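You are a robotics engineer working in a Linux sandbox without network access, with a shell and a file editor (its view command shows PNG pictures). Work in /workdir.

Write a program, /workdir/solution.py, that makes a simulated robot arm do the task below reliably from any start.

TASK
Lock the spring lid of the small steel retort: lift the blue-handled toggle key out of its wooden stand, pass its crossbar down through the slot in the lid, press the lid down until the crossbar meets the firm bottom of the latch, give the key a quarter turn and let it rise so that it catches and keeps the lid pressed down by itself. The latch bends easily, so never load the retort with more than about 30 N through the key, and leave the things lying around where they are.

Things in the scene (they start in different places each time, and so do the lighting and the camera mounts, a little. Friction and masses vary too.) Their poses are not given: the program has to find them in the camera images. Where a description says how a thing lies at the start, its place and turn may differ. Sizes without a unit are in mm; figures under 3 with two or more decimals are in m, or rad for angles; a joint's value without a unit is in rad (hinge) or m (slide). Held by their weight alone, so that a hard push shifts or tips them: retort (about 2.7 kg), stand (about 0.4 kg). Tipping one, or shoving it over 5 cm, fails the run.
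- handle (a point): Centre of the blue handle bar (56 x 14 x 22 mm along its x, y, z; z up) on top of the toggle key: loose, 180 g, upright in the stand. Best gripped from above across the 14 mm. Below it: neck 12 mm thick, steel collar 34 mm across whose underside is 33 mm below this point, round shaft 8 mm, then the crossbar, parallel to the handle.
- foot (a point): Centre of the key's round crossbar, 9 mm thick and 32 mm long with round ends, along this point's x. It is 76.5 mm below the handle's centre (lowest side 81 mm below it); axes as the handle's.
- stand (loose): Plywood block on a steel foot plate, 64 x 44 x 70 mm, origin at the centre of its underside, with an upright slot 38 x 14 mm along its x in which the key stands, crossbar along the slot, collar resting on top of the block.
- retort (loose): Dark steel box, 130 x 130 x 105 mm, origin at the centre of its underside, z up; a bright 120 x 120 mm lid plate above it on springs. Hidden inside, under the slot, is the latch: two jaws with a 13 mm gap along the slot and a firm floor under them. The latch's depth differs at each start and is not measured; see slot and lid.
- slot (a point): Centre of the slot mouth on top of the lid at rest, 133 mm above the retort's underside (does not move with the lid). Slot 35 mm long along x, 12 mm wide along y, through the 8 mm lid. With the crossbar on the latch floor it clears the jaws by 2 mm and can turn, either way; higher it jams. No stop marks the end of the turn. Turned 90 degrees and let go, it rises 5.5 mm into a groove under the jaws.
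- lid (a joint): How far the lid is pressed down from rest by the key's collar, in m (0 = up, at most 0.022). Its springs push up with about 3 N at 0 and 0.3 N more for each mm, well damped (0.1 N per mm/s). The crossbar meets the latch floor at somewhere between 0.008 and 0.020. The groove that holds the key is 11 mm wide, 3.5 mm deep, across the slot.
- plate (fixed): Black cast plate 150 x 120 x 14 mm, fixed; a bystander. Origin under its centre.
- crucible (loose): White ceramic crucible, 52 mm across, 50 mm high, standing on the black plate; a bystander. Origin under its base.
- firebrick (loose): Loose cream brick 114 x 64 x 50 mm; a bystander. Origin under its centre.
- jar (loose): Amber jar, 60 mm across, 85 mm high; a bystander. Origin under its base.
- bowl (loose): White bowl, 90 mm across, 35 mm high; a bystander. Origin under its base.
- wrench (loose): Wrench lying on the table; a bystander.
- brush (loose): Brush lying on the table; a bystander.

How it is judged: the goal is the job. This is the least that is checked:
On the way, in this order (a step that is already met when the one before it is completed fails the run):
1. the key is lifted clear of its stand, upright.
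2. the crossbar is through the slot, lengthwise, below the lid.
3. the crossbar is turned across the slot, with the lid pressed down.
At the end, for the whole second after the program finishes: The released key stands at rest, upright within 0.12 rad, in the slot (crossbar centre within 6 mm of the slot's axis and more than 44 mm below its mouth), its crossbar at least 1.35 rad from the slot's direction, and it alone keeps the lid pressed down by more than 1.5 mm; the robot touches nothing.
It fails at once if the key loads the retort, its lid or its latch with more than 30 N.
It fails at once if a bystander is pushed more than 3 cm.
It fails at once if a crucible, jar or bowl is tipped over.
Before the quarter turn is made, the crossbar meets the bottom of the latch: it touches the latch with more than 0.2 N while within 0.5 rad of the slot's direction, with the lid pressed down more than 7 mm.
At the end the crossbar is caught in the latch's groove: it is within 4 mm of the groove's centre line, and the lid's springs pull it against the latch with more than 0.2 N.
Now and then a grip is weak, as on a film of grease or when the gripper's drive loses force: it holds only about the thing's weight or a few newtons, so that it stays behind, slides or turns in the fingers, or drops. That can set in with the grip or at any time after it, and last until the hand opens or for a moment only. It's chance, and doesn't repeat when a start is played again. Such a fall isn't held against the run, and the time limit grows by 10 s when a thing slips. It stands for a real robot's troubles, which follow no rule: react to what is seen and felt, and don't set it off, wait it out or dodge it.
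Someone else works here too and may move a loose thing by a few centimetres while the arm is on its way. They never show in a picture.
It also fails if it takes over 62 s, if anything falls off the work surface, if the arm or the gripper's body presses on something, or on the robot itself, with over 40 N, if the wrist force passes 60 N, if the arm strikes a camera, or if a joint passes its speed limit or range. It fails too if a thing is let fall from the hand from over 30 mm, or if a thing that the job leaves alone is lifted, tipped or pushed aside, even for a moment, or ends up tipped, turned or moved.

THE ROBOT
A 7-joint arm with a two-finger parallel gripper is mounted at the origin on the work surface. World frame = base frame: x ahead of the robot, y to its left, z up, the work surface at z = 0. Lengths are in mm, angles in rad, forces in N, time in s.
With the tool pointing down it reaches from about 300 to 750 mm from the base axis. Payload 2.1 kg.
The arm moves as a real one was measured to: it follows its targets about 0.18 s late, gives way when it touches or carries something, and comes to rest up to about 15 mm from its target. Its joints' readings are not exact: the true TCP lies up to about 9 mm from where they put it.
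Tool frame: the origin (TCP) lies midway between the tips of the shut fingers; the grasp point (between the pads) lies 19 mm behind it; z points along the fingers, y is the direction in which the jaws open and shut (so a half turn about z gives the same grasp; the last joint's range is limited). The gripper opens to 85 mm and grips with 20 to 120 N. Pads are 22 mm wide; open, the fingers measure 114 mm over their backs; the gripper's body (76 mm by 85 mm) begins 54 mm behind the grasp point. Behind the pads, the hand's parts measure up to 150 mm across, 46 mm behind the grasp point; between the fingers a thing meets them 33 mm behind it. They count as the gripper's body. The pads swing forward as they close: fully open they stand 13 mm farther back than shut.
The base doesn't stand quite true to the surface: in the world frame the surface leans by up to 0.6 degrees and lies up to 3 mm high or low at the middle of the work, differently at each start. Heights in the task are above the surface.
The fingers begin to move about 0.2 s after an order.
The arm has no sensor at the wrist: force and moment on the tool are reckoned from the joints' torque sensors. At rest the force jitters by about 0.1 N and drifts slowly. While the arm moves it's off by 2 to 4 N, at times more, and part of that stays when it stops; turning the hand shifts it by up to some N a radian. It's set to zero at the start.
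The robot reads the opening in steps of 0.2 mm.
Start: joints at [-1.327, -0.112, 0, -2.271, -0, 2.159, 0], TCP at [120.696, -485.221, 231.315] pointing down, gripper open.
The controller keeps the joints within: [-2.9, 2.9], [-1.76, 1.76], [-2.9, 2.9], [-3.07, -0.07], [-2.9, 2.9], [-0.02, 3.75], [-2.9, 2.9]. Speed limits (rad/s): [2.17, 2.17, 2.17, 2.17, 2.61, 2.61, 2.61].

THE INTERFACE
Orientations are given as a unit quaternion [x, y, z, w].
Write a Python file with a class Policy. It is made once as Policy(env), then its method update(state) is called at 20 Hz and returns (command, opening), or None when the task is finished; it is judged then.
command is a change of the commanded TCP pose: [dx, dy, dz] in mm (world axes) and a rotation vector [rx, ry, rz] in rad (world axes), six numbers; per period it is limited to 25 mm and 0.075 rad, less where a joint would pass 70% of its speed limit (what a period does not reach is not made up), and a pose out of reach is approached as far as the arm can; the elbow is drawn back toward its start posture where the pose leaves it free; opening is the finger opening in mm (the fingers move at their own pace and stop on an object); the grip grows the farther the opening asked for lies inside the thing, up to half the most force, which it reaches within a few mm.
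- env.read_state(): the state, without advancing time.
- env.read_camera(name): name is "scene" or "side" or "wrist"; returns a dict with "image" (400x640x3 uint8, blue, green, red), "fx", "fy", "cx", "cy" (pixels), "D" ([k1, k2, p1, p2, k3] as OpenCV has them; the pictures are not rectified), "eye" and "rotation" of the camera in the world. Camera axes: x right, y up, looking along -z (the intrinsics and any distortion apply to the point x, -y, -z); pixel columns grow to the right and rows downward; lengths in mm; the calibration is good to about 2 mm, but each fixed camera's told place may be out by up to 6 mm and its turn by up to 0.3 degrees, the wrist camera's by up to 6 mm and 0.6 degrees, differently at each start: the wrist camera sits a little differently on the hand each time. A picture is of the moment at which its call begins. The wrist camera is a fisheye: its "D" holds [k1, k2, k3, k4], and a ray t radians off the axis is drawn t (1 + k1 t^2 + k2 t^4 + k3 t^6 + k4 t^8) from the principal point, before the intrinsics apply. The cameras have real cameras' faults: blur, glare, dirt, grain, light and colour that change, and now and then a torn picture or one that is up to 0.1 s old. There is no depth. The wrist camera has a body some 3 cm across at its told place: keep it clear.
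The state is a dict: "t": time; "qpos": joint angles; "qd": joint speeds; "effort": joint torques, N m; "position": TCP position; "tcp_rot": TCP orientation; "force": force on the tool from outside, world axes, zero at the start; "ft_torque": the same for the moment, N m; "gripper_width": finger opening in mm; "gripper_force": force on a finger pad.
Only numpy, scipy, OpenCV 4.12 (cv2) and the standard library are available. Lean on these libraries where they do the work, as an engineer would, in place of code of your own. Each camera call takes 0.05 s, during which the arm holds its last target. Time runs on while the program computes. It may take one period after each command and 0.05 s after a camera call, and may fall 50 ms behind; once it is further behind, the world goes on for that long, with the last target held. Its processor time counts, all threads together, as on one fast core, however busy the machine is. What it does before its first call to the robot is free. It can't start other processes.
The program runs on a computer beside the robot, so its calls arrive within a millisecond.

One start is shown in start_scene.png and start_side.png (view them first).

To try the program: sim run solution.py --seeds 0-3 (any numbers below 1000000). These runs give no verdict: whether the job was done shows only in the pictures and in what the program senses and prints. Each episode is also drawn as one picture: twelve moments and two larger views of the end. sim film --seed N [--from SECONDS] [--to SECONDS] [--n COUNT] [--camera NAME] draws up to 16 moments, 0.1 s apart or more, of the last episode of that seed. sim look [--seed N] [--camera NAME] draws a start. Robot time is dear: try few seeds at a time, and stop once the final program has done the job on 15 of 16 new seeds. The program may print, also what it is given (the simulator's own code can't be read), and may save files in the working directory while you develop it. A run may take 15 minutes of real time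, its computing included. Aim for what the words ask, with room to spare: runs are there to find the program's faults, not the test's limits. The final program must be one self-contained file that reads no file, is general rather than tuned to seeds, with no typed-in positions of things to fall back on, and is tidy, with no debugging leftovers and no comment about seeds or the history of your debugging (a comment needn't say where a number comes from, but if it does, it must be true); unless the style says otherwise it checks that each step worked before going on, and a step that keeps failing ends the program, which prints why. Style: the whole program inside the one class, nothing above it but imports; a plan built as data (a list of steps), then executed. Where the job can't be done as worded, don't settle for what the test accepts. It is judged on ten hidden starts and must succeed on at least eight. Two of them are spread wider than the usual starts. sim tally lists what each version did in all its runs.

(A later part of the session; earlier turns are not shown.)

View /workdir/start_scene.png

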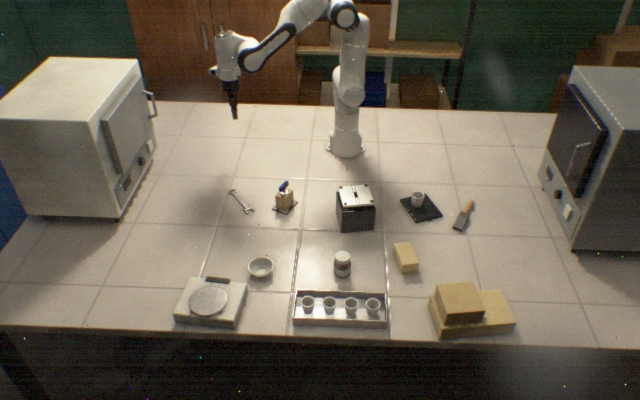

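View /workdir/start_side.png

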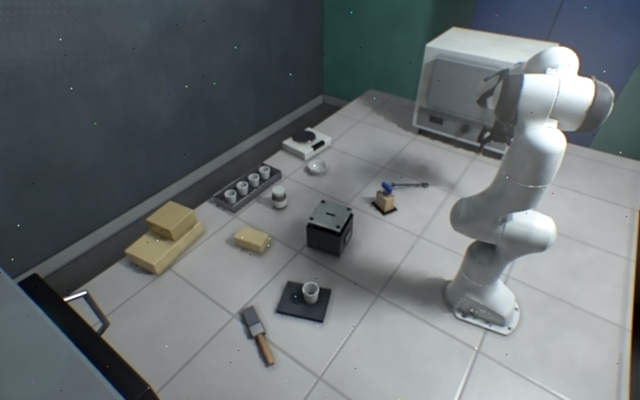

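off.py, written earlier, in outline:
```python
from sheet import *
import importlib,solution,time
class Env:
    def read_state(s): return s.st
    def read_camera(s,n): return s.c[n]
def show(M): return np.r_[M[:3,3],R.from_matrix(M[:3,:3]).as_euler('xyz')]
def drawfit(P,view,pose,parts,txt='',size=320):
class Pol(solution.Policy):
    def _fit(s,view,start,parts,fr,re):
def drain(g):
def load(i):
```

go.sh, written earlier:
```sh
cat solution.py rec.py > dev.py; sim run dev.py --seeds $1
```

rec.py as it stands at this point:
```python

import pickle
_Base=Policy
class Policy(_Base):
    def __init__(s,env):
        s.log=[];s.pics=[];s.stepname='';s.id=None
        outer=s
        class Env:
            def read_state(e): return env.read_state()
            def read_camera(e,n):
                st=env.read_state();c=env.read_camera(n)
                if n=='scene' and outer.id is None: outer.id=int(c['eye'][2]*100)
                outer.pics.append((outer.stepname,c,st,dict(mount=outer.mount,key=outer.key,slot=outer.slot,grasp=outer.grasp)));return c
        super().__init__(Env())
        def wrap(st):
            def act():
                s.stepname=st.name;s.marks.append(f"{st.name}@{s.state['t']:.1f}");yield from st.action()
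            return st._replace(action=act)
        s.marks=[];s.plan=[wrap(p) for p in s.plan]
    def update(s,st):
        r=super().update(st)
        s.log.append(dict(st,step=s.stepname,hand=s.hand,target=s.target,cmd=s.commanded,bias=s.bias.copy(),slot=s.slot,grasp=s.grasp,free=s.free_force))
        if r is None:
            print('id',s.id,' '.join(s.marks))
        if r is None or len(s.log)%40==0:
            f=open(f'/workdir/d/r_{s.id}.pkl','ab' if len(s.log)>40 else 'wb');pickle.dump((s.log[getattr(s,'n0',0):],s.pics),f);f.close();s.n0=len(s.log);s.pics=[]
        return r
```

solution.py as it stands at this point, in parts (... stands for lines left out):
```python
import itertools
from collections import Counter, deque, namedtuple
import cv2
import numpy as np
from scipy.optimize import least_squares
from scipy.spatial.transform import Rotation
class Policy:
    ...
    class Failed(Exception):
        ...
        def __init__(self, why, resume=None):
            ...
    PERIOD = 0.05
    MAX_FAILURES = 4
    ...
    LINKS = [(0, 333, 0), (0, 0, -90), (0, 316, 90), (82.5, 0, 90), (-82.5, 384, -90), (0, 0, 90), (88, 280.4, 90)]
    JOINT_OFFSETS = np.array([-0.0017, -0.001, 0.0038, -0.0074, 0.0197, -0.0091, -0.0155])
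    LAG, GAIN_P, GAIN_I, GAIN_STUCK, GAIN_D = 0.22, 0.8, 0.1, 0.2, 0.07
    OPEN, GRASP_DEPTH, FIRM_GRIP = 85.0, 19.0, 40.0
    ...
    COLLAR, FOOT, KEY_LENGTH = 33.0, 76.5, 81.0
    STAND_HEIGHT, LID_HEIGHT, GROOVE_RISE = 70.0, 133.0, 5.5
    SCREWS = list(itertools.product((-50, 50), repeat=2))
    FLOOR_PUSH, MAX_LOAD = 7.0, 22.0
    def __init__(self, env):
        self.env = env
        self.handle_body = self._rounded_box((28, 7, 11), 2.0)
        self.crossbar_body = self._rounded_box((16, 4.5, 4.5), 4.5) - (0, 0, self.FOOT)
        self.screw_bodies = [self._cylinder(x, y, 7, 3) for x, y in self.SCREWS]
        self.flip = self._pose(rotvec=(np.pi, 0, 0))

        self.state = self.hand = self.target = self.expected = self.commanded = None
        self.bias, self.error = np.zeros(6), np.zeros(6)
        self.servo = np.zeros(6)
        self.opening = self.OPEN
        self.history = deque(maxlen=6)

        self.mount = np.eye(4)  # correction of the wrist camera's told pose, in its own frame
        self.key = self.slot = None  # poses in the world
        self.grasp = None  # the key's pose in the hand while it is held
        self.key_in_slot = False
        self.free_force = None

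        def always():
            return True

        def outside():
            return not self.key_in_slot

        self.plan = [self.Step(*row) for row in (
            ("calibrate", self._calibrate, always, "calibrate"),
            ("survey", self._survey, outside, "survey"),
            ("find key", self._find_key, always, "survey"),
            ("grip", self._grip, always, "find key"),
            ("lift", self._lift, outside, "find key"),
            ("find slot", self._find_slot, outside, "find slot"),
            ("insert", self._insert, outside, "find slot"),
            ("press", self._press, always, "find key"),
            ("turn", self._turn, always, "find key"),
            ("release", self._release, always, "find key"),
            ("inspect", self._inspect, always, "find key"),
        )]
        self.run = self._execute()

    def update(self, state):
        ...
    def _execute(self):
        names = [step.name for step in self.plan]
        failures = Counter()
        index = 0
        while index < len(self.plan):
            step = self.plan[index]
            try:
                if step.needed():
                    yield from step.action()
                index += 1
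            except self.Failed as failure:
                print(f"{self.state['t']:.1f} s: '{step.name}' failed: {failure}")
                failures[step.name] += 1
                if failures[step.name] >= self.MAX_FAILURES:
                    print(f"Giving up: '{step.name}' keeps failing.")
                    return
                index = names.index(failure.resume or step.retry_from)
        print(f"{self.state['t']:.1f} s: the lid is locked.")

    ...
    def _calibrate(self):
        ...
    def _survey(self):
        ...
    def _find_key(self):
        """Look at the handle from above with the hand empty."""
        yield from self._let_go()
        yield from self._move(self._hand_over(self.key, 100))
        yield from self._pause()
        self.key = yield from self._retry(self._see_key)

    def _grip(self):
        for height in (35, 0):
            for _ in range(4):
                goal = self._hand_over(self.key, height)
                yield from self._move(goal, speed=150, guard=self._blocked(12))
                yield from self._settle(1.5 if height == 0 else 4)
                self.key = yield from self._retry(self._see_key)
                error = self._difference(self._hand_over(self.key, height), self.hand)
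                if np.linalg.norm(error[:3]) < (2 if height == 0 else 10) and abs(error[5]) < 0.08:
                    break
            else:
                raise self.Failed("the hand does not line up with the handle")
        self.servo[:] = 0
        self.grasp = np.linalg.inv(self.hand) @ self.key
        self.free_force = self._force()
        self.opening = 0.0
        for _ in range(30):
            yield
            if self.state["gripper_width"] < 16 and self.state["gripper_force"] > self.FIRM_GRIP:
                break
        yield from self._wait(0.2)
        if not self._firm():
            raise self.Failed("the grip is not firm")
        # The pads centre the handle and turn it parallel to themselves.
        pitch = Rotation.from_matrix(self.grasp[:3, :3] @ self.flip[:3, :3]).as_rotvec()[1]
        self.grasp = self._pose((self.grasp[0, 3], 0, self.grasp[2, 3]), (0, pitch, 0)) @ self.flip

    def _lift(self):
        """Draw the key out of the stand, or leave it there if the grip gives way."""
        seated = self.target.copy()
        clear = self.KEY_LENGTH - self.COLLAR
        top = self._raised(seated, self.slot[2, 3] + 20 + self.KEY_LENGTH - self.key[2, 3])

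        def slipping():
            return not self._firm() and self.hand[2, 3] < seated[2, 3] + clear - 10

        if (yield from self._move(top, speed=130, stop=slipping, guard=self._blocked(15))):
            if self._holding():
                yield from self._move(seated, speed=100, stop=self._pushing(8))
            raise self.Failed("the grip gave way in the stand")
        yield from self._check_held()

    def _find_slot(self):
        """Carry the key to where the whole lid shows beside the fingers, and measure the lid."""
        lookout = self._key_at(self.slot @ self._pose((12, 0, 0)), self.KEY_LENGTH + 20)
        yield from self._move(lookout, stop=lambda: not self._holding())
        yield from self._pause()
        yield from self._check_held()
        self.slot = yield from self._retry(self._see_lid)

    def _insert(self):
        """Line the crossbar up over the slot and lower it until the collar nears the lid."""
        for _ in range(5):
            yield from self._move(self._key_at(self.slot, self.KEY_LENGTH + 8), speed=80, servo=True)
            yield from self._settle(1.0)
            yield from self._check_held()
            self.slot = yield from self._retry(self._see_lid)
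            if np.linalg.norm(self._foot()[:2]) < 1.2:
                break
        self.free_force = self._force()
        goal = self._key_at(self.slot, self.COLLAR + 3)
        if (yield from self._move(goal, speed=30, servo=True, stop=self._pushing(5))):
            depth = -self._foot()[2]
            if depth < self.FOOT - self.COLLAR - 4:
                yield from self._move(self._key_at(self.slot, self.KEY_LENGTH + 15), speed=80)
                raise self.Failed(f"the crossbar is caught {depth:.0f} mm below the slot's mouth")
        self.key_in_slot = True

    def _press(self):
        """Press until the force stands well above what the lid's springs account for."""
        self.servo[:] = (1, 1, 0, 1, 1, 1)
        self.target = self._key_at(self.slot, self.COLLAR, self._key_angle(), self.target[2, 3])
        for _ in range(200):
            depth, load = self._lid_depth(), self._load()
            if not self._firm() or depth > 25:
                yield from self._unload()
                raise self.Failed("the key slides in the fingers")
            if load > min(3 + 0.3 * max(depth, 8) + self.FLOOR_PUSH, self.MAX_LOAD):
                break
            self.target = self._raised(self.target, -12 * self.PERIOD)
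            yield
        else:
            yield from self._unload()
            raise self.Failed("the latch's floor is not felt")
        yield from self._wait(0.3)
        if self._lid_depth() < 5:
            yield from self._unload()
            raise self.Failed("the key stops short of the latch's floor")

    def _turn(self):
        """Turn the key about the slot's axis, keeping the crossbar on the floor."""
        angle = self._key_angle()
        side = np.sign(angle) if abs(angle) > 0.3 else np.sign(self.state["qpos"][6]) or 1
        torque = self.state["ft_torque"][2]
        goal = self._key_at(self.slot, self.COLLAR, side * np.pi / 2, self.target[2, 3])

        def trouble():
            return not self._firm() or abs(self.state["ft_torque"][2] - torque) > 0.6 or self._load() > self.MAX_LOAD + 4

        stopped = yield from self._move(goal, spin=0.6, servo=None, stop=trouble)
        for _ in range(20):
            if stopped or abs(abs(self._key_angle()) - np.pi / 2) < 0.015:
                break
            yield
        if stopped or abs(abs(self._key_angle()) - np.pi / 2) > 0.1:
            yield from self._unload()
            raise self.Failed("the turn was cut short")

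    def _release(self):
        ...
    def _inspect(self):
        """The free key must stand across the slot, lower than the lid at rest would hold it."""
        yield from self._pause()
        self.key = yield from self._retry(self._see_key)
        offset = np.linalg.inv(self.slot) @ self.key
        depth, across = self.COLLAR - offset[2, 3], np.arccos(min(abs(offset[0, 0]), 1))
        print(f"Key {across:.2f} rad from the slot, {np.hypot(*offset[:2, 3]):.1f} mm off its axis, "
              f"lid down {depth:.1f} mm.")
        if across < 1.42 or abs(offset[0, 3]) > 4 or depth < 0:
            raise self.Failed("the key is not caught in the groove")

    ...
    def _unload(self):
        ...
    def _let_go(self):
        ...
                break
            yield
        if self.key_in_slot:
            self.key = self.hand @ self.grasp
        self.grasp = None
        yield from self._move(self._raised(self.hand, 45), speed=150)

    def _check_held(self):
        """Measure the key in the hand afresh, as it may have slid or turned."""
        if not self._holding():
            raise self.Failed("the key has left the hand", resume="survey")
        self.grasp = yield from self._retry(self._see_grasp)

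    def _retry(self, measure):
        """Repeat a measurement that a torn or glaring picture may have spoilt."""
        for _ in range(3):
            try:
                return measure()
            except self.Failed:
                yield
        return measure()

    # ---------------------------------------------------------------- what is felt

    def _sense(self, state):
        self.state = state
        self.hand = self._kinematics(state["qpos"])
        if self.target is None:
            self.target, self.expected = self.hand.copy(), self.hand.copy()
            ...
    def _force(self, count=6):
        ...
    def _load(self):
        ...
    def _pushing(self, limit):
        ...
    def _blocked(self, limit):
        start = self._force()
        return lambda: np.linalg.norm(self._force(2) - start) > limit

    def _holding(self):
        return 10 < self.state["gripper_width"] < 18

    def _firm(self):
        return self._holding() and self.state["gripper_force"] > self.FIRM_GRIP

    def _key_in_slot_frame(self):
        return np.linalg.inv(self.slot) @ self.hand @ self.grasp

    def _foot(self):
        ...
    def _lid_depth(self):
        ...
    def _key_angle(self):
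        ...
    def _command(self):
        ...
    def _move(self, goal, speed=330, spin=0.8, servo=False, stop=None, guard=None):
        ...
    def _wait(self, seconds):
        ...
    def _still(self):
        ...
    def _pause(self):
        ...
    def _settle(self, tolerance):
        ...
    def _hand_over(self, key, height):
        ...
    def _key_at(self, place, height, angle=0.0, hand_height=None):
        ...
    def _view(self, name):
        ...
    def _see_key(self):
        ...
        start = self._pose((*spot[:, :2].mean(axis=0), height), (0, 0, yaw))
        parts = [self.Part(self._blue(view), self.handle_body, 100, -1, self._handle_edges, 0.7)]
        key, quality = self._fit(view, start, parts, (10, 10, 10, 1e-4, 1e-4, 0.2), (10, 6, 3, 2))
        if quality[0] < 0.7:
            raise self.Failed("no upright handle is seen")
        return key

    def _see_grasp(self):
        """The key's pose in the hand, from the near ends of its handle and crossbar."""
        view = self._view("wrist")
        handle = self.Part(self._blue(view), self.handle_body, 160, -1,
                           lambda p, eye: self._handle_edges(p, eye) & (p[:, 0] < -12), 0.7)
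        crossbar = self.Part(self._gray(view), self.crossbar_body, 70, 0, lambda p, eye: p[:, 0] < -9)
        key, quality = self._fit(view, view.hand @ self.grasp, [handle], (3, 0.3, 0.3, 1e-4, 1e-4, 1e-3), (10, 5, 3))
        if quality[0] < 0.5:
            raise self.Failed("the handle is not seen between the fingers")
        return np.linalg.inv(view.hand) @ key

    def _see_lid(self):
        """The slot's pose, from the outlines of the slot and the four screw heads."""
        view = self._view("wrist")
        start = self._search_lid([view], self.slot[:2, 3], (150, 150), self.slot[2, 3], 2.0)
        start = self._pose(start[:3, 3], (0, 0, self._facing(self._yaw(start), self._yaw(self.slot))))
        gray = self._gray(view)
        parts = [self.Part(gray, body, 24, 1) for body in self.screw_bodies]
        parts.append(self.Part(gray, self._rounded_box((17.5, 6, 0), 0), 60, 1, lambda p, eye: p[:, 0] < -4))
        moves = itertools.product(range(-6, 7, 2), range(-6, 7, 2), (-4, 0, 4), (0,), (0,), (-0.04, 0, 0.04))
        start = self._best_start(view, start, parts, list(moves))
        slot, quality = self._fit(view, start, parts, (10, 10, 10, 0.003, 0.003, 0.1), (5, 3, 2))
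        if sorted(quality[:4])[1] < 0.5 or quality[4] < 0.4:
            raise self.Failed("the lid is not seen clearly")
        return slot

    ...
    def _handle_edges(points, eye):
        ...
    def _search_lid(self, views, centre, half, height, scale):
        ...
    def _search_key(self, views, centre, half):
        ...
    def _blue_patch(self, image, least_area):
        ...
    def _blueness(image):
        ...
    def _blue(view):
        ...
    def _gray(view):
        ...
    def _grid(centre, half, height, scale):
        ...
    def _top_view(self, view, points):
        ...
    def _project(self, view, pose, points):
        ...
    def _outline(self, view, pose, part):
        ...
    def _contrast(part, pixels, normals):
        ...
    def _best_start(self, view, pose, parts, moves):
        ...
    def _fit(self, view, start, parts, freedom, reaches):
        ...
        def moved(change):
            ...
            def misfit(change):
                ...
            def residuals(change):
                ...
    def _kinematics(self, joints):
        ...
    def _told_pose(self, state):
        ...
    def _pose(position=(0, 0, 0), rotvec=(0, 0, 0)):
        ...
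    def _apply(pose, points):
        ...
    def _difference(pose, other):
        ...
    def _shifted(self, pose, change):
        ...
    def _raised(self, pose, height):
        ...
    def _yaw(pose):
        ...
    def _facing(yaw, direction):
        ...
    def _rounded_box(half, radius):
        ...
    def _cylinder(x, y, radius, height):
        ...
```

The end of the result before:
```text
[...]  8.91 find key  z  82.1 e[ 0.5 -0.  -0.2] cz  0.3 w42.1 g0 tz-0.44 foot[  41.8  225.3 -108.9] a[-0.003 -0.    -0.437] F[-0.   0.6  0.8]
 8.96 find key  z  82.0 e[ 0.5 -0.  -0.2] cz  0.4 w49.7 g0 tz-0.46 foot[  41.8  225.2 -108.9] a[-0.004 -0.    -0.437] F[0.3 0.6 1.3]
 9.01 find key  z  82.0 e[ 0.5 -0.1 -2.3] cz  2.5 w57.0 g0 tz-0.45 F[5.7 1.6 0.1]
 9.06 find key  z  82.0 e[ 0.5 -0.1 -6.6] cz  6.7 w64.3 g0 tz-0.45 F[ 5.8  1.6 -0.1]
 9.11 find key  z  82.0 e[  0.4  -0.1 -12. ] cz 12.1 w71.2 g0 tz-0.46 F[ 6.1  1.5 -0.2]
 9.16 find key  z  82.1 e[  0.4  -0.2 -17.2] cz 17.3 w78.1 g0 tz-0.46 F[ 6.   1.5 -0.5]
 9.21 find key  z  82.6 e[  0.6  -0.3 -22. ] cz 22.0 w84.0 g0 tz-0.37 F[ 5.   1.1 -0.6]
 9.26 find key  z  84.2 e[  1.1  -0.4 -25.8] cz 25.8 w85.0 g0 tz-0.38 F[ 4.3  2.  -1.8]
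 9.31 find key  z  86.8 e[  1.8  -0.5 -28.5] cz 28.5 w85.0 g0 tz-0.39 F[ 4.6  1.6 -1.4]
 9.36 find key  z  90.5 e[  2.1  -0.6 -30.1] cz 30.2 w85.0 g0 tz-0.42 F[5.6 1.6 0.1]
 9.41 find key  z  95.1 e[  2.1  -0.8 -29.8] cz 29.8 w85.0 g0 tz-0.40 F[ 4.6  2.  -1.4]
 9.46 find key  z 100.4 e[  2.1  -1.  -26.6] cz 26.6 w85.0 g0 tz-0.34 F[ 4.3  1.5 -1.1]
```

```bash
cd /workdir; cat > ed.py <<'E'
s=open('solution.py').read()
def rep(a,b):
    global s
    assert s.count(a)==1,(s.count(a),a)
    s=s.replace(a,b)
def between(a,b,new):
    global s
    i=s.index(a);j=s.index(b,i);s=s[:i]+new+s[j:]
def save(): open('solution.py','w').write(s)
E
cat > t10.py <<'E'
from off import *
import itertools
rng=np.random.default_rng(0);ims=[]
def wide(P,view,grasp):
    handle=P.Part(P._blue(view),P.handle_body,160,-1,lambda p,eye:P._handle_edges(p,eye)&(p[:,0]<-12),.7)
    bar=P.Part(P._gray(view),P.crossbar_body,70,0,lambda p,eye:p[:,0]<-9)
    key=view.hand@grasp
    key=P._best_start(view,key,[handle],list(itertools.product(np.arange(-8,8.1,.7),(0,),np.arange(-24,10,1.5))))
    key,q=P._fit(view,key,[handle],(3,.2,3,1e-4,1e-4,1e-3),(4,2))
    cands=[key@P._pose((-28,0,-9))@P._pose(rotvec=(0,a,0))@P._pose((28,0,9)) for a in np.arange(-.2,.201,.008)]
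    pts,nr=P._outline(view,key,bar)
    sc=[np.sqrt(P._contrast(bar,P._project(view,c,pts)[None],nr)).mean() for c in cands]
    key=cands[np.argmax(sc)]
    key,q=P._fit(view,key,[handle,bar],(2,.2,2,.003,.02,1e-3),(3,2))
    return np.linalg.inv(view.hand)@key,q,max(sc)/np.median(sc)
for i in (127801,131606,130947,131299,131314,129713,128359,129056):
    L,pics=load(i);e=Env();P=Pol(e);g0=[l['grasp'] for l in L if l['step']=='press'][0];n=0
    for tag,c,st,mem in pics:
        if tag not in('lift','find slot','insert') or mem['grasp'] is None: continue
        n+=1
        if n>1 and n%2: continue
        e.c={'wrist':c};e.st=st;P._sense(st);P.__dict__.update(mem);v=P._view('wrist')
        g,q,r=wide(P,v,g0@P._pose((rng.uniform(-2,2),0,rng.uniform(0,12)),(0,rng.uniform(-.05,.05),0)))
        ims.append(cv2.resize(P.ims[-1],(240,240)));d=np.linalg.inv(g0)@g
        print(i,tag,show(d)[[0,1,2,4]],'foot',((d@[0,0,-76.5,1])[:3]+[0,0,76.5]).round(1),np.round(q,2),round(r,2))
sheet(ims,8)
E
python3 t10.py
```

View /workdir/m.png

```text
127801 lift [ 0.325 -0.295 -0.86  -0.034] foot [ 3.  -0.7 -0.8] [0.97 0.32] 1.32
127801 find slot [ 0.173 -0.268 -0.359 -0.039] foot [ 3.2 -0.6 -0.3] [0.95 0.63] 1.98
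127801 insert [ 0.061 -0.185 -0.231 -0.04 ] foot [ 3.2 -0.3 -0.2] [0.95 0.47] 1.74
131606 lift [-0.838  0.155  2.231 -0.037] foot [2.  0.4 2.3] [0.98 0.68] 1.66
131606 find slot [-0.6    0.128  1.516 -0.043] foot [2.7 0.3 1.6] [0.9  0.58] 1.84
131606 insert [ 0.024  0.026 -0.798  0.073] foot [-5.6  0.  -0.6] [0.9  0.58] 1.62
130947 lift [-0.294  0.021  0.819  0.005] foot [-0.7 -0.   0.8] [0.97 0.63] 1.55
130947 find slot [-0.15   0.025  0.404  0.005] foot [-0.6 -0.1  0.4] [0.97 0.79] 1.98
130947 insert [-0.082  0.006  0.236  0.005] foot [-0.5 -0.2  0.2] [1.   0.84] 1.97
131299 lift [-2.106 -0.224 11.317 -0.042] foot [ 1.1 -0.6 11.4] [0.79 0.58] 1.83
131299 find slot [ 0.113 -0.167 -0.563 -0.045] foot [ 3.6 -0.2 -0.5] [0.92 0.44] 2.02
131299 insert [ 0.051 -0.162 -0.324 -0.046] foot [ 3.6 -0.2 -0.2] [0.95 0.44] 1.81
131314 lift [-0.335  0.069  1.227 -0.024] foot [ 1.5 -0.1  1.2] [1.   0.74] 2.4
131314 find slot [-0.264  0.1    0.386  0.008] foot [-0.8  0.1  0.4] [0.95 0.79] 1.83
131314 insert [-0.286 -0.012  0.464  0.01 ] foot [-1.  -0.1  0.5] [0.8 1. ] 2.15
129713 lift [ 0.395  0.243 -0.766 -0.016] foot [ 1.6  0.5 -0.8] [0.95 0.79] 1.93
129713 find slot [ 2.817 -0.177 -9.755  0.195] foot [-12.   -0.   -8.3] [0.57 0.63] 1.52
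129713 insert [ 0.399 -0.026 -1.777  0.081] foot [-5.8 -0.  -1.5] [0.61 0.53] 1.42
128359 lift [-0.802  0.269  2.171 -0.032] foot [1.6 0.5 2.2] [0.97 0.68] 1.6
128359 find slot [-0.369  0.218  0.908  0.005] foot [-0.8  0.6  0.9] [0.98 0.95] 1.65
128359 insert [ 0.184 -0.076 -1.321  0.084] foot [-6.2 -0.3 -1. ] [0.88 0.53] 1.73
129056 lift [-0.988 -0.018  3.311 -0.036] foot [ 1.8 -0.   3.4] [0.79 0.74] 1.82
129056 find slot [ 0.066 -0.105 -0.215 -0.035] foot [ 2.7 -0.2 -0.2] [0.82 0.58] 1.67
129056 insert [-0.286  0.005  0.847  0.013] foot [-1.3 -0.1  0.9] [0.78 0.63] 1.59
129056 insert [-0.333  0.002  0.886 -0.036] foot [ 2.4 -0.2  0.9] [0.85 0.74] 1.5
```

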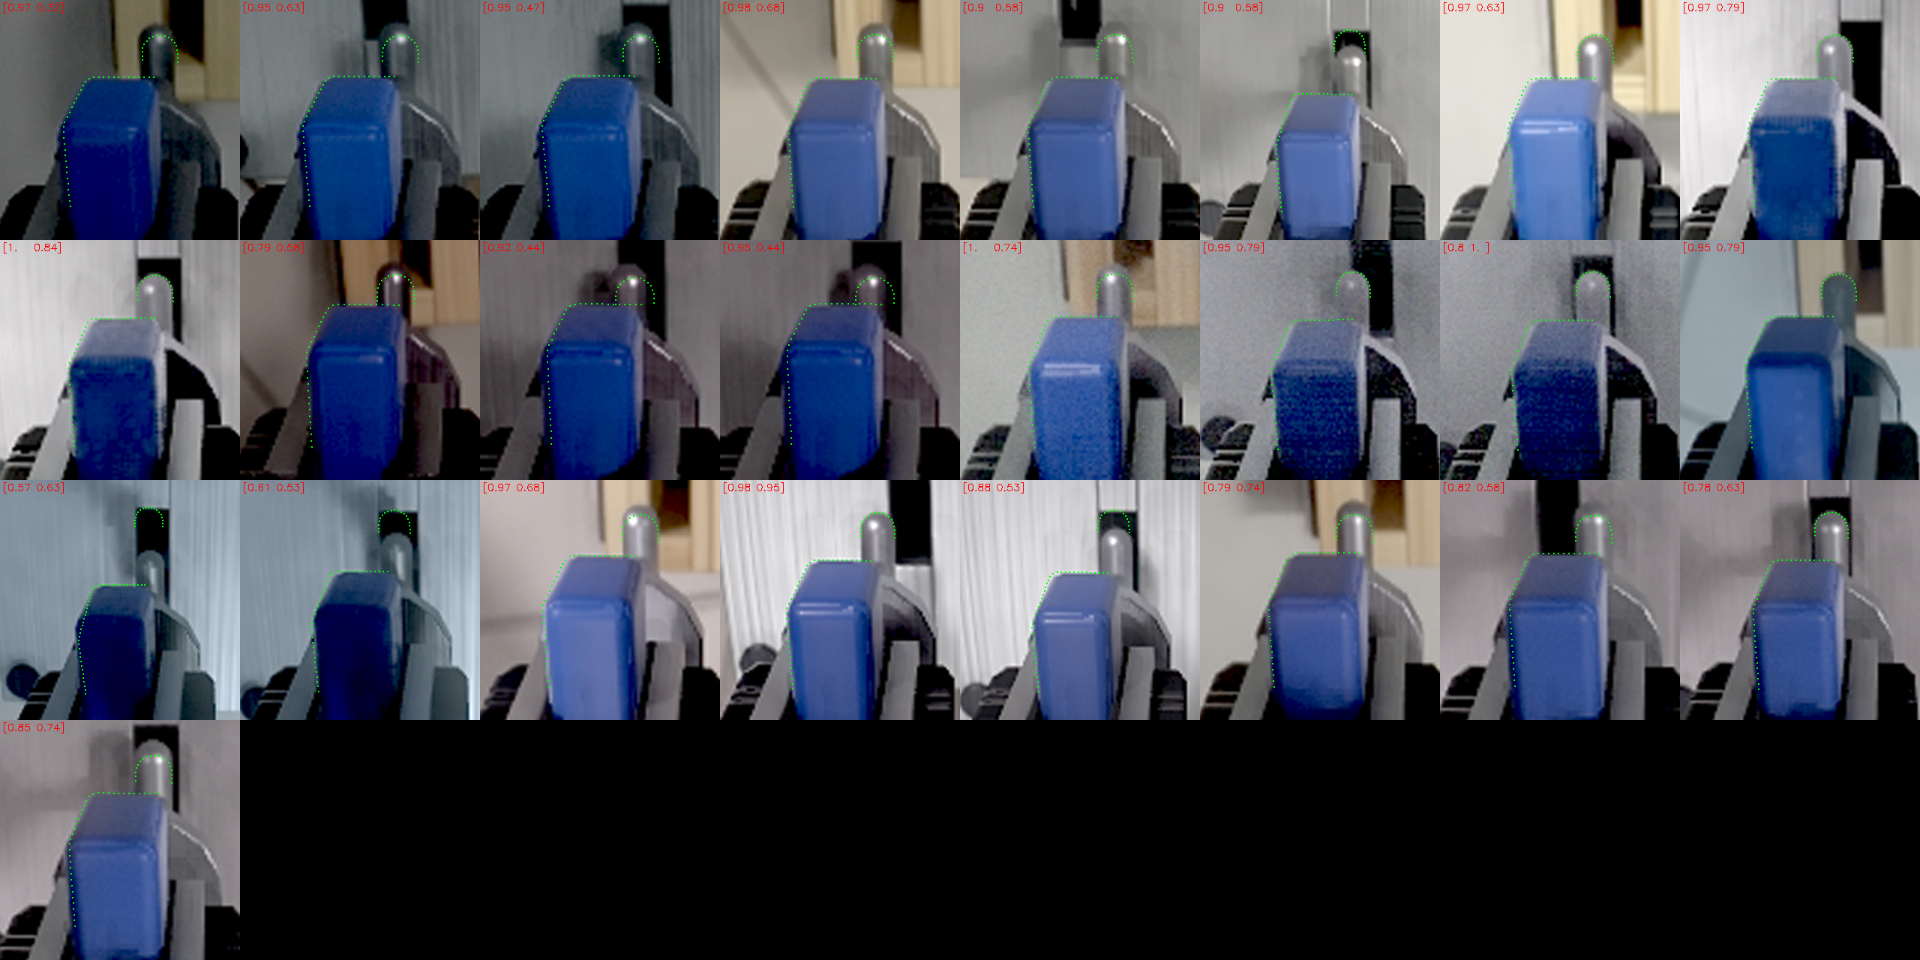

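```bash
cd /workdir; for v in "cv2.morphologyEx(P._gray(view),cv2.MORPH_OPEN,np.ones((7,7))),P.crossbar_body,70,0" "cv2.morphologyEx(P._gray(view),cv2.MORPH_OPEN,np.ones((7,7))),P.crossbar_body,70,1" "P._gray(view),P.crossbar_body,70,1"; do echo "$v"; sed "s/P._gray(view),P.crossbar_body,70,0/$v/; s/np.sqrt(P._contrast(bar,P._project(view,c,pts)\[None\],nr))/np.sqrt(np.maximum(0,P._contrast(bar,P._project(view,c,pts)[None],nr)))/" t10.py > t11.py; python3 t11.py | grep -v insert | sed 's/\[.*foot//' ; done
```

```text
cv2.morphologyEx(P._gray(view),cv2.MORPH_OPEN,np.ones((7,7))),P.crossbar_body,70,0
127801 lift  [ 0.1 -0.9 -1.8] [0.92 0.53] 1.56
127801 find slot  [ 0.6 -0.6 -1.1] [0.98 0.58] 1.58
131606 lift  [-0.9  0.6  1.6] [0.98 0.89] 1.63
131606 find slot  [-0.8  0.4  0.7] [0.98 0.74] 1.6
130947 lift  [-0.8  0.1  1. ] [1.   0.74] 1.58
130947 find slot  [-0.7 -0.1  0.5] [0.98 0.95] 2.06
131299 lift  [-2.3 -0.5 10.5] [0.82 0.47] 1.65
131299 find slot  [-13.1  -0.1  -3.6] [0.79 0.58] 1.47
131314 lift  [ 3.4 -0.2  2. ] [0.82 0.58] 1.93
131314 find slot  [-0.9  0.1  0.4] [0.95 0.58] 1.92
129713 lift  [ 1.5  0.6 -0.7] [0.92 0.79] 2.17
129713 find slot  [-11.9   0.   -8.3] [0.55 0.58] 1.95
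128359 lift  [-0.9  0.7  1.7] [1.   0.74] 1.57
128359 find slot  [-0.8  0.6  0.9] [0.98 0.89] 1.85
129056 lift  [-1.7  0.1  2.2] [0.82 0.79] 1.82
129056 find slot  [-0.7 -0.2 -1.2] [0.88 0.63] 1.24
cv2.morphologyEx(P._gray(view),cv2.MORPH_OPEN,np.ones((7,7))),P.crossbar_body,70,1
127801 lift  [ 8.4 -0.8  1.3] [0.97 0.5 ] 2.05
127801 find slot  [ 5.9 -0.8  0.8] [0.97 0.61] 1.66
131606 lift  [-0.8  0.5  1.6] [0.98 0.63] 1.98
131606 find slot  [4.8 0.6 2.9] [0.89 0.58] 1.86
130947 lift  [3.8 0.  2.3] [0.84 0.61] 1.93
130947 find slot  [-0.7 -0.1  0.6] [0.98 0.47] 1.55
131299 lift  [-2.3 -0.5 10.5] [0.82 0.47] 1.84
131299 find slot  [-13.1  -0.1  -3.6] [0.79 0.58] 16.55
131314 lift  [ 3.2 -0.2  1.9] [0.82 0.58] 2.25
131314 find slot  [-14.3  -0.1  -1.9] [0.82 0.42] 2.74
129713 lift  [ 1.7  0.5 -0.8] [0.95 0.58] 2.83
129713 find slot  [-11.9   0.   -8.3] [0.55 0.58] 3.21
128359 lift  [12.   0.7  6.7] [0.78 0.72] 1.93
128359 find slot  [-0.8  0.5  0.8] [0.98 0.63] 2.44
129056 lift  [-1.7  0.2  2.4] [0.82 0.68] 1.99
129056 find slot  [-0.7 -0.  -1. ] [0.88 0.47] 1.81
P._gray(view),P.crossbar_body,70,1
127801 lift  [ 7.4 -0.9  0.8] [0.97 0.56] 1.76
127801 find slot  [ 5.1 -0.7  0.4] [0.97 0.53] 2.11
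131606 lift  [4.4 0.5 3.1] [0.89 0.79] 2.23
131606 find slot  [4.6 0.6 2.6] [0.89 0.79] 3.04
130947 lift  [ 4.  -0.1  2.2] [0.84 0.56] 1.89
130947 find slot  [ 3.9 -0.1  1.9] [0.89 0.39] 2.27
131299 lift  [ 2.8 -0.6 12.2] [0.66 0.44] 1.98
131299 find slot  [-13.1  -0.1  -3.6] [0.79 0.58] 3.45
131314 lift  [ 3.7 -0.1  2. ] [0.85 0.63] 2.62
131314 find slot  [-14.3  -0.1  -1.9] [0.84 0.37] 1.59
129713 lift  [ 1.7  0.5 -0.9] [0.95 0.58] 2.66
129713 find slot  [-12.   -0.   -8.3] [0.57 0.63] 3.15
128359 lift  [3.8 0.6 3.1] [0.92 0.63] 1.84
128359 find slot  [-0.7  0.4  0.8] [0.98 0.63] 2.23
129056 lift  [-1.7 -0.1  2.4] [0.82 0.63] 1.9
129056 find slot  [11.9  0.2  4.3] [0.72 0.44] 2.01
```

```bash
cd /workdir; python3 - <<'E'
exec(open('ed.py').read())
rep('''        self.key_in_slot = False
        self.free_force = None
''','''        self.key_shifted = self.key_in_slot = False
        self.free_force = None  # the force reading with nothing pushing on the key
        self.failures = Counter()
''')
rep("        failures = Counter()\n        index","        index")
rep('''                failures[step.name] += 1
                if failures[step.name] >=''','''                self.failures[step.name] += 1
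                if self.failures[step.name] >=''')
rep('''        self.key = yield from self._retry(self._see_key)

    def _grip''','''        self.key = yield from self._retry(self._see_key)
        offset = np.linalg.inv(self.slot) @ self.key
        self.key_in_slot = np.hypot(*offset[:2, 3]) < 15
        if self.key_in_slot and offset[0, 0] < -0.3:
            self.slot = self.slot @ self._pose(rotvec=(0, 0, np.pi))

    def _grip''')
rep("np.linalg.norm(error[:3]) < (2 if height == 0 else 10)","np.linalg.norm(error[:3] * (1, 1, 0.5)) < (2 if height == 0 else 10)")
rep('''        self.free_force = self._force()
        self.opening = 0.0''','''        self.key_shifted = False
        self.free_force = self._force()
        self.opening = 0.0''')
between("        if (yield from self._move(top, speed=130","    def _press",'''        if (yield from self._move(top, speed=130, stop=slipping, guard=self._blocked(15))):
            pushing = self._pushing(6)
            yield from self._move(seated, speed=80, stop=lambda: pushing() or not self._holding())
            if not self._holding():
                self.target = self._raised(self.hand, 15)
            raise self.Failed("the grip gave way in the stand")
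        yield from self._check_held()

    def _find_slot(self):
        """Carry the key to where the lid shows beside the fingers, and measure the lid."""
        aside = self.key_shifted or self.failures["find slot"]
        place = self.slot @ self._pose((25, 28, 0) if aside else (12, 0, 0))
        yield from self._move(self._key_at(place, self.KEY_LENGTH + (30 if aside else 20)), stop=self._lost)
        yield from self._pause()
        yield from self._check_held()
        self.slot = yield from self._retry(self._see_lid)
        if self.key_shifted:
            # The crossbar only stands out against the plain lid, not against the slot.
            place = self.slot @ self._pose((0, 28, 0))
            yield from self._move(self._key_at(place, self.KEY_LENGTH + 30), stop=self._lost)
            yield from self._pause()
            self.grasp = yield from self._retry(self._see_shifted_grasp)
            self.key_shifted = False

    def _insert(self):
        """Line the crossbar up over the slot and lower it until the collar nears the lid."""
        aim = np.array([(0, 0, 2.5, -2.5)[self.failures["insert"]], 0, 0])
        for _ in range(5):
            hover = self._key_at(self.slot @ self._pose(aim), self.KEY_LENGTH + 8)
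            yield from self._move(hover, speed=80, servo=True, stop=self._lost)
            yield from self._settle(1.0)
            yield from self._check_held()
            if self.key_shifted:
                raise self.Failed("the key has shifted in the fingers")
            self.slot = yield from self._retry(self._see_lid)
            if np.linalg.norm((self._foot() - aim)[:2]) < 1.2:
                break
        self.free_force = self._force()
        pushing = self._pushing(5)
        for height, offset in ((self.KEY_LENGTH - 15, aim), (self.COLLAR + 3, (0, 0, 0))):
            goal = self._key_at(self.slot @ self._pose(offset), height)
            if (yield from self._move(goal, speed=30, servo=True, stop=lambda: pushing() or self._lost())):
                break
        if self._lost():
            yield from self._check_held()
        depth = -self._foot()[2]
        if pushing() and depth < self.FOOT - self.COLLAR - 4:
            yield from self._move(self._key_at(self.slot, self.KEY_LENGTH + 20), speed=80, stop=self._lost)
            self.key_shifted = True
            raise self.Failed(f"the crossbar is caught {depth:.0f} mm below the slot's mouth")
        self.key_in_slot = True

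''')
rep('''        for height, offset in ((self.KEY_LENGTH - 15, aim), (self.COLLAR + 3, (0, 0, 0))):
            goal = self._key_at(self.slot @ self._pose(offset), height)
            if (yield from self._move(goal, speed=30, servo=True, stop=lambda: pushing() or self._lost())):
                break
''','''        goal = self._key_at(self.slot @ self._pose(aim), self.COLLAR + 3)
        yield from self._move(goal, speed=30, servo=True, stop=lambda: pushing() or self._lost())
''')
rep("abs(angle) > 0.3","abs(angle) > 0.15")
rep('''        torque = self.state["ft_torque"][2]
''','')
rep('''            return not self._firm() or abs(self.state["ft_torque"][2] - torque) > 0.6 or self._load() > self.MAX_LOAD + 4
''','''            jammed = abs(self._difference(self.expected, self.hand)[5]) > 0.12
            return jammed or not self._firm() or not 3 < self._load() < self.MAX_LOAD + 4
''')
rep('''        print(f"Key {across:.2f} rad from the slot, {np.hypot(*offset[:2, 3]):.1f} mm off its axis, "
              f"lid down {depth:.1f} mm.")''','''        print(f"Key {across:.2f} rad from the slot, {offset[0, 3]:.1f} mm along it and {offset[1, 3]:.1f} mm across, "
              f"lid down {depth:.1f} mm.")''')
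between("    def _check_held","    def _retry",'''    def _check_held(self):
        """Make sure that the key is in the hand, and notice if it has slid or turned there."""
        if self._lost():
            foot = self._foot()
            if np.hypot(*foot[:2]) < 10:
                self.key = self.slot @ self._pose((0, 0, self.COLLAR))
            self.target, self.servo[:] = self._raised(self.hand, 10), 0
            raise self.Failed("the key has left the hand", resume="find key")
        for _ in range(2):
            grasp = self._see_grasp()
            if grasp is not None:
                self.grasp = grasp
                return
            yield
        self.key_shifted = True

''')
rep('''    def _firm(self):''','''    def _lost(self):
        return not self._holding()

    def _firm(self):''')
rep("stop=lambda: pushing() or not self._holding())\n            if not self._holding():","stop=lambda: pushing() or self._lost())\n            if self._lost():")
between("    def _see_grasp","    def _see_lid",'''    def _held_handle(self, view):
        return self.Part(self._blue(view), self.handle_body, 160, -1,
                         lambda p, eye: self._handle_edges(p, eye) & (p[:, 0] < -12), 0.7)

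    def _see_grasp(self):
        """The key's pose in the hand, refined by the handle's near end; None if it has moved."""
        view = self._view("wrist")
        key, quality = self._fit(view, view.hand @ self.grasp, [self._held_handle(view)],
                                 (3, 0.2, 0.2, 1e-4, 1e-4, 1e-3), (6, 3))
        grasp = np.linalg.inv(view.hand) @ key
        return grasp if quality[0] > 0.4 and abs(grasp[0, 3] - self.grasp[0, 3]) < 1.5 else None

    def _see_shifted_grasp(self):
        """The key's pose in the hand after it may have slid and swung between the pads."""
        view = self._view("wrist")
        handle = self._held_handle(view)
        matt = cv2.morphologyEx(self._gray(view), cv2.MORPH_OPEN, np.ones((7, 7)))
        crossbar = self.Part(matt, self.crossbar_body, 70, 0, lambda p, eye: p[:, 0] < -9)
        slides = itertools.product(np.arange(-8, 8.1, 0.7), (0,), np.arange(-24, 10, 1.5))
        key = self._best_start(view, view.hand @ self.grasp, [handle], list(slides))
        key, _ = self._fit(view, key, [handle], (3, 0.2, 3, 1e-4, 1e-4, 1e-3), (4, 2))
        end = np.array([-28, 0, -9])
        swings = [(*(end - self._apply(self._pose(rotvec=(0, pitch, 0)), end)), 0, pitch, 0)
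                  for pitch in np.arange(-0.2, 0.201, 0.008)]
        key = self._best_start(view, key, [crossbar], swings)
        key, quality = self._fit(view, key, [handle, crossbar], (2, 0.2, 2, 0.003, 0.02, 1e-3), (3, 2))
        if quality[0] < 0.4:
            raise self.Failed("the handle is not seen between the fingers")
        return np.linalg.inv(view.hand) @ key

''')
save()
r=open('rec.py').read()
r=r.replace("        r=super().update(st)\n","""        g=st['gripper_force']
        if s.opening==0 and getattr(s,'g0',0)>45 and g<=45: print(f"  [weak at {st['t']:.2f} in {s.stepname} z={st['position'][2]:.0f}]")
        s.g0=g
        r=super().update(st)
""")
open('rec.py','w').write(r)
E
sed -i 's/sim run dev.py --seeds $1/sim run dev.py --seeds $1 | grep -v drawn/' go.sh; sh go.sh 10-19
```

```text
seed 10: ran (28.75 s, 0.05 s of it while the program computed)
  peaks (forces smoothed over 0.04 s; joint_speed as a share of its limit): {'wrist_N': 15.15, 'joint_speed': 0.37}
  printed:
    Key 1.54 rad from the slot, -0.4 mm along it and -1.0 mm across, lid down 8.9 mm.
    27.4 s: the lid is locked.
    id 130436 calibrate@0.0 survey@0.1 find key@0.1 grip@4.1 lift@7.3 find slot@8.7 insert@10.9 press@15.1 turn@19.6 release@23.1 inspect@27.1
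seed 11: ran (27.66 s, 0.06 s of it while the program computed)
  peaks (forces smoothed over 0.04 s; joint_speed as a share of its limit): {'wrist_N': 18.99, 'joint_speed': 0.32}
  printed:
    Key 1.56 rad from the slot, -1.8 mm along it and -0.4 mm across, lid down 5.8 mm.
    26.3 s: the lid is locked.
    id 131591 calibrate@0.0 survey@0.1 find key@0.1 grip@3.8 lift@7.8 find slot@9.2 insert@11.0 press@15.0 turn@18.6 release@22.1 inspect@25.9
seed 12: ran (27.97 s, 0.07 s of it while the program computed)
  peaks (forces smoothed over 0.04 s; joint_speed as a share of its limit): {'wrist_N': 17.65, 'joint_speed': 0.24}
  printed:
    Key 1.55 rad from the slot, -1.2 mm along it and -0.5 mm across, lid down 14.4 mm.
    26.6 s: the lid is locked.
    id 133435 calibrate@0.0 survey@0.1 find key@0.1 grip@3.2 lift@6.7 find slot@8.0 insert@10.0 press@14.1 turn@18.9 release@22.4 inspect@26.2
seed 13: ran (27.37 s, 0.07 s of it while the program computed)
  peaks (forces smoothed over 0.04 s; joint_speed as a share of its limit): {'wrist_N': 12.26, 'joint_speed': 0.24}; upsets: ['retort was moved 32 mm at 8.9 s']
  printed:
    Key 1.57 rad from the slot, 1.0 mm along it and 7.2 mm across, lid down 22.4 mm.
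    26.0 s: the lid is locked.
    id 130952 calibrate@0.0 survey@0.1 find key@0.1 grip@3.2 lift@6.7 find slot@8.1 insert@10.1 press@14.3 turn@18.4 release@21.9 inspect@25.6
seed 14: ran (29.31 s, 0.06 s of it while the program computed)
  peaks (forces smoothed over 0.04 s; joint_speed as a share of its limit): {'wrist_N': 12.68, 'joint_speed': 0.37}
  printed:
    Key 1.55 rad from the slot, 0.6 mm along it and -0.2 mm across, lid down 6.5 mm.
    28.0 s: the lid is locked.
    id 131393 calibrate@0.0 survey@0.1 find key@0.1 grip@5.2 lift@8.9 find slot@10.2 insert@12.1 press@16.1 turn@20.2 release@23.7 inspect@27.6
seed 15: ran (28.7 s, 0.05 s of it while the program computed)
  peaks (forces smoothed over 0.04 s; joint_speed as a share of its limit): {'wrist_N': 14.79, 'joint_speed': 0.33}
  printed:
    Key 1.56 rad from the slot, 1.8 mm along it and 7.1 mm across, lid down 25.7 mm.
    27.4 s: the lid is locked.
    id 129973 calibrate@0.0 survey@0.1 find key@0.1 grip@4.2 lift@7.8 find slot@9.2 insert@10.9 press@14.9 turn@19.6 release@23.1 inspect@26.9
seed 16: ran (25.75 s, 0.05 s of it while the program computed)
  peaks (forces smoothed over 0.04 s; joint_speed as a share of its limit): {'wrist_N': 12.44, 'joint_speed': 0.33}; upsets: ['retort was moved 20 mm at 9.6 s']
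  printed:
    Key 1.55 rad from the slot, 0.2 mm along it and -0.0 mm across, lid down 6.8 mm.
    24.4 s: the lid is locked.
    id 130112 calibrate@0.0 survey@0.1 find key@0.1 grip@4.2 lift@7.5 find slot@8.8 insert@10.9 press@14.2 turn@17.8 release@21.2 inspect@24.1
seed 17: ran (29.61 s, 0.06 s of it while the program computed)
  peaks (forces smoothed over 0.04 s; joint_speed as a share of its limit): {'wrist_N': 15.1, 'joint_speed': 0.32}
  printed:
    Key 1.56 rad from the slot, -1.8 mm along it and -0.9 mm across, lid down 12.4 mm.
    28.3 s: the lid is locked.
    id 131760 calibrate@0.0 survey@0.1 find key@0.1 grip@4.8 lift@8.3 find slot@9.6 insert@11.7 press@15.6 turn@20.5 release@24.0 inspect@27.9
seed 18: ran (29.25 s, 0.05 s of it while the program computed)
  peaks (forces smoothed over 0.04 s; joint_speed as a share of its limit): {'wrist_N': 15.12, 'joint_speed': 0.38}; upsets: ['retort was moved 35 mm at 12.4 s']
  printed:
    Key 1.55 rad from the slot, -2.7 mm along it and -2.3 mm across, lid down 3.6 mm.
    27.9 s: the lid is locked.
    id 130787 calibrate@0.0 survey@0.1 find key@0.1 grip@5.3 lift@8.9 find slot@10.2 insert@11.9 press@16.9 turn@20.4 release@23.8 inspect@27.5
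seed 19: ran (28.55 s, 0.05 s of it while the program computed)
  peaks (forces smoothed over 0.04 s; joint_speed as a share of its limit): {'wrist_N': 12.37, 'joint_speed': 0.35}
  printed:
    Key 1.56 rad from the slot, -1.6 mm along it and -0.8 mm across, lid down 6.4 mm.
    27.2 s: the lid is locked.
    id 131215 calibrate@0.0 survey@0.1 find key@0.1 grip@5.0 lift@8.5 find slot@9.8 insert@11.8 press@16.5 turn@20.3 release@23.8 inspect@26.9
10 run
```

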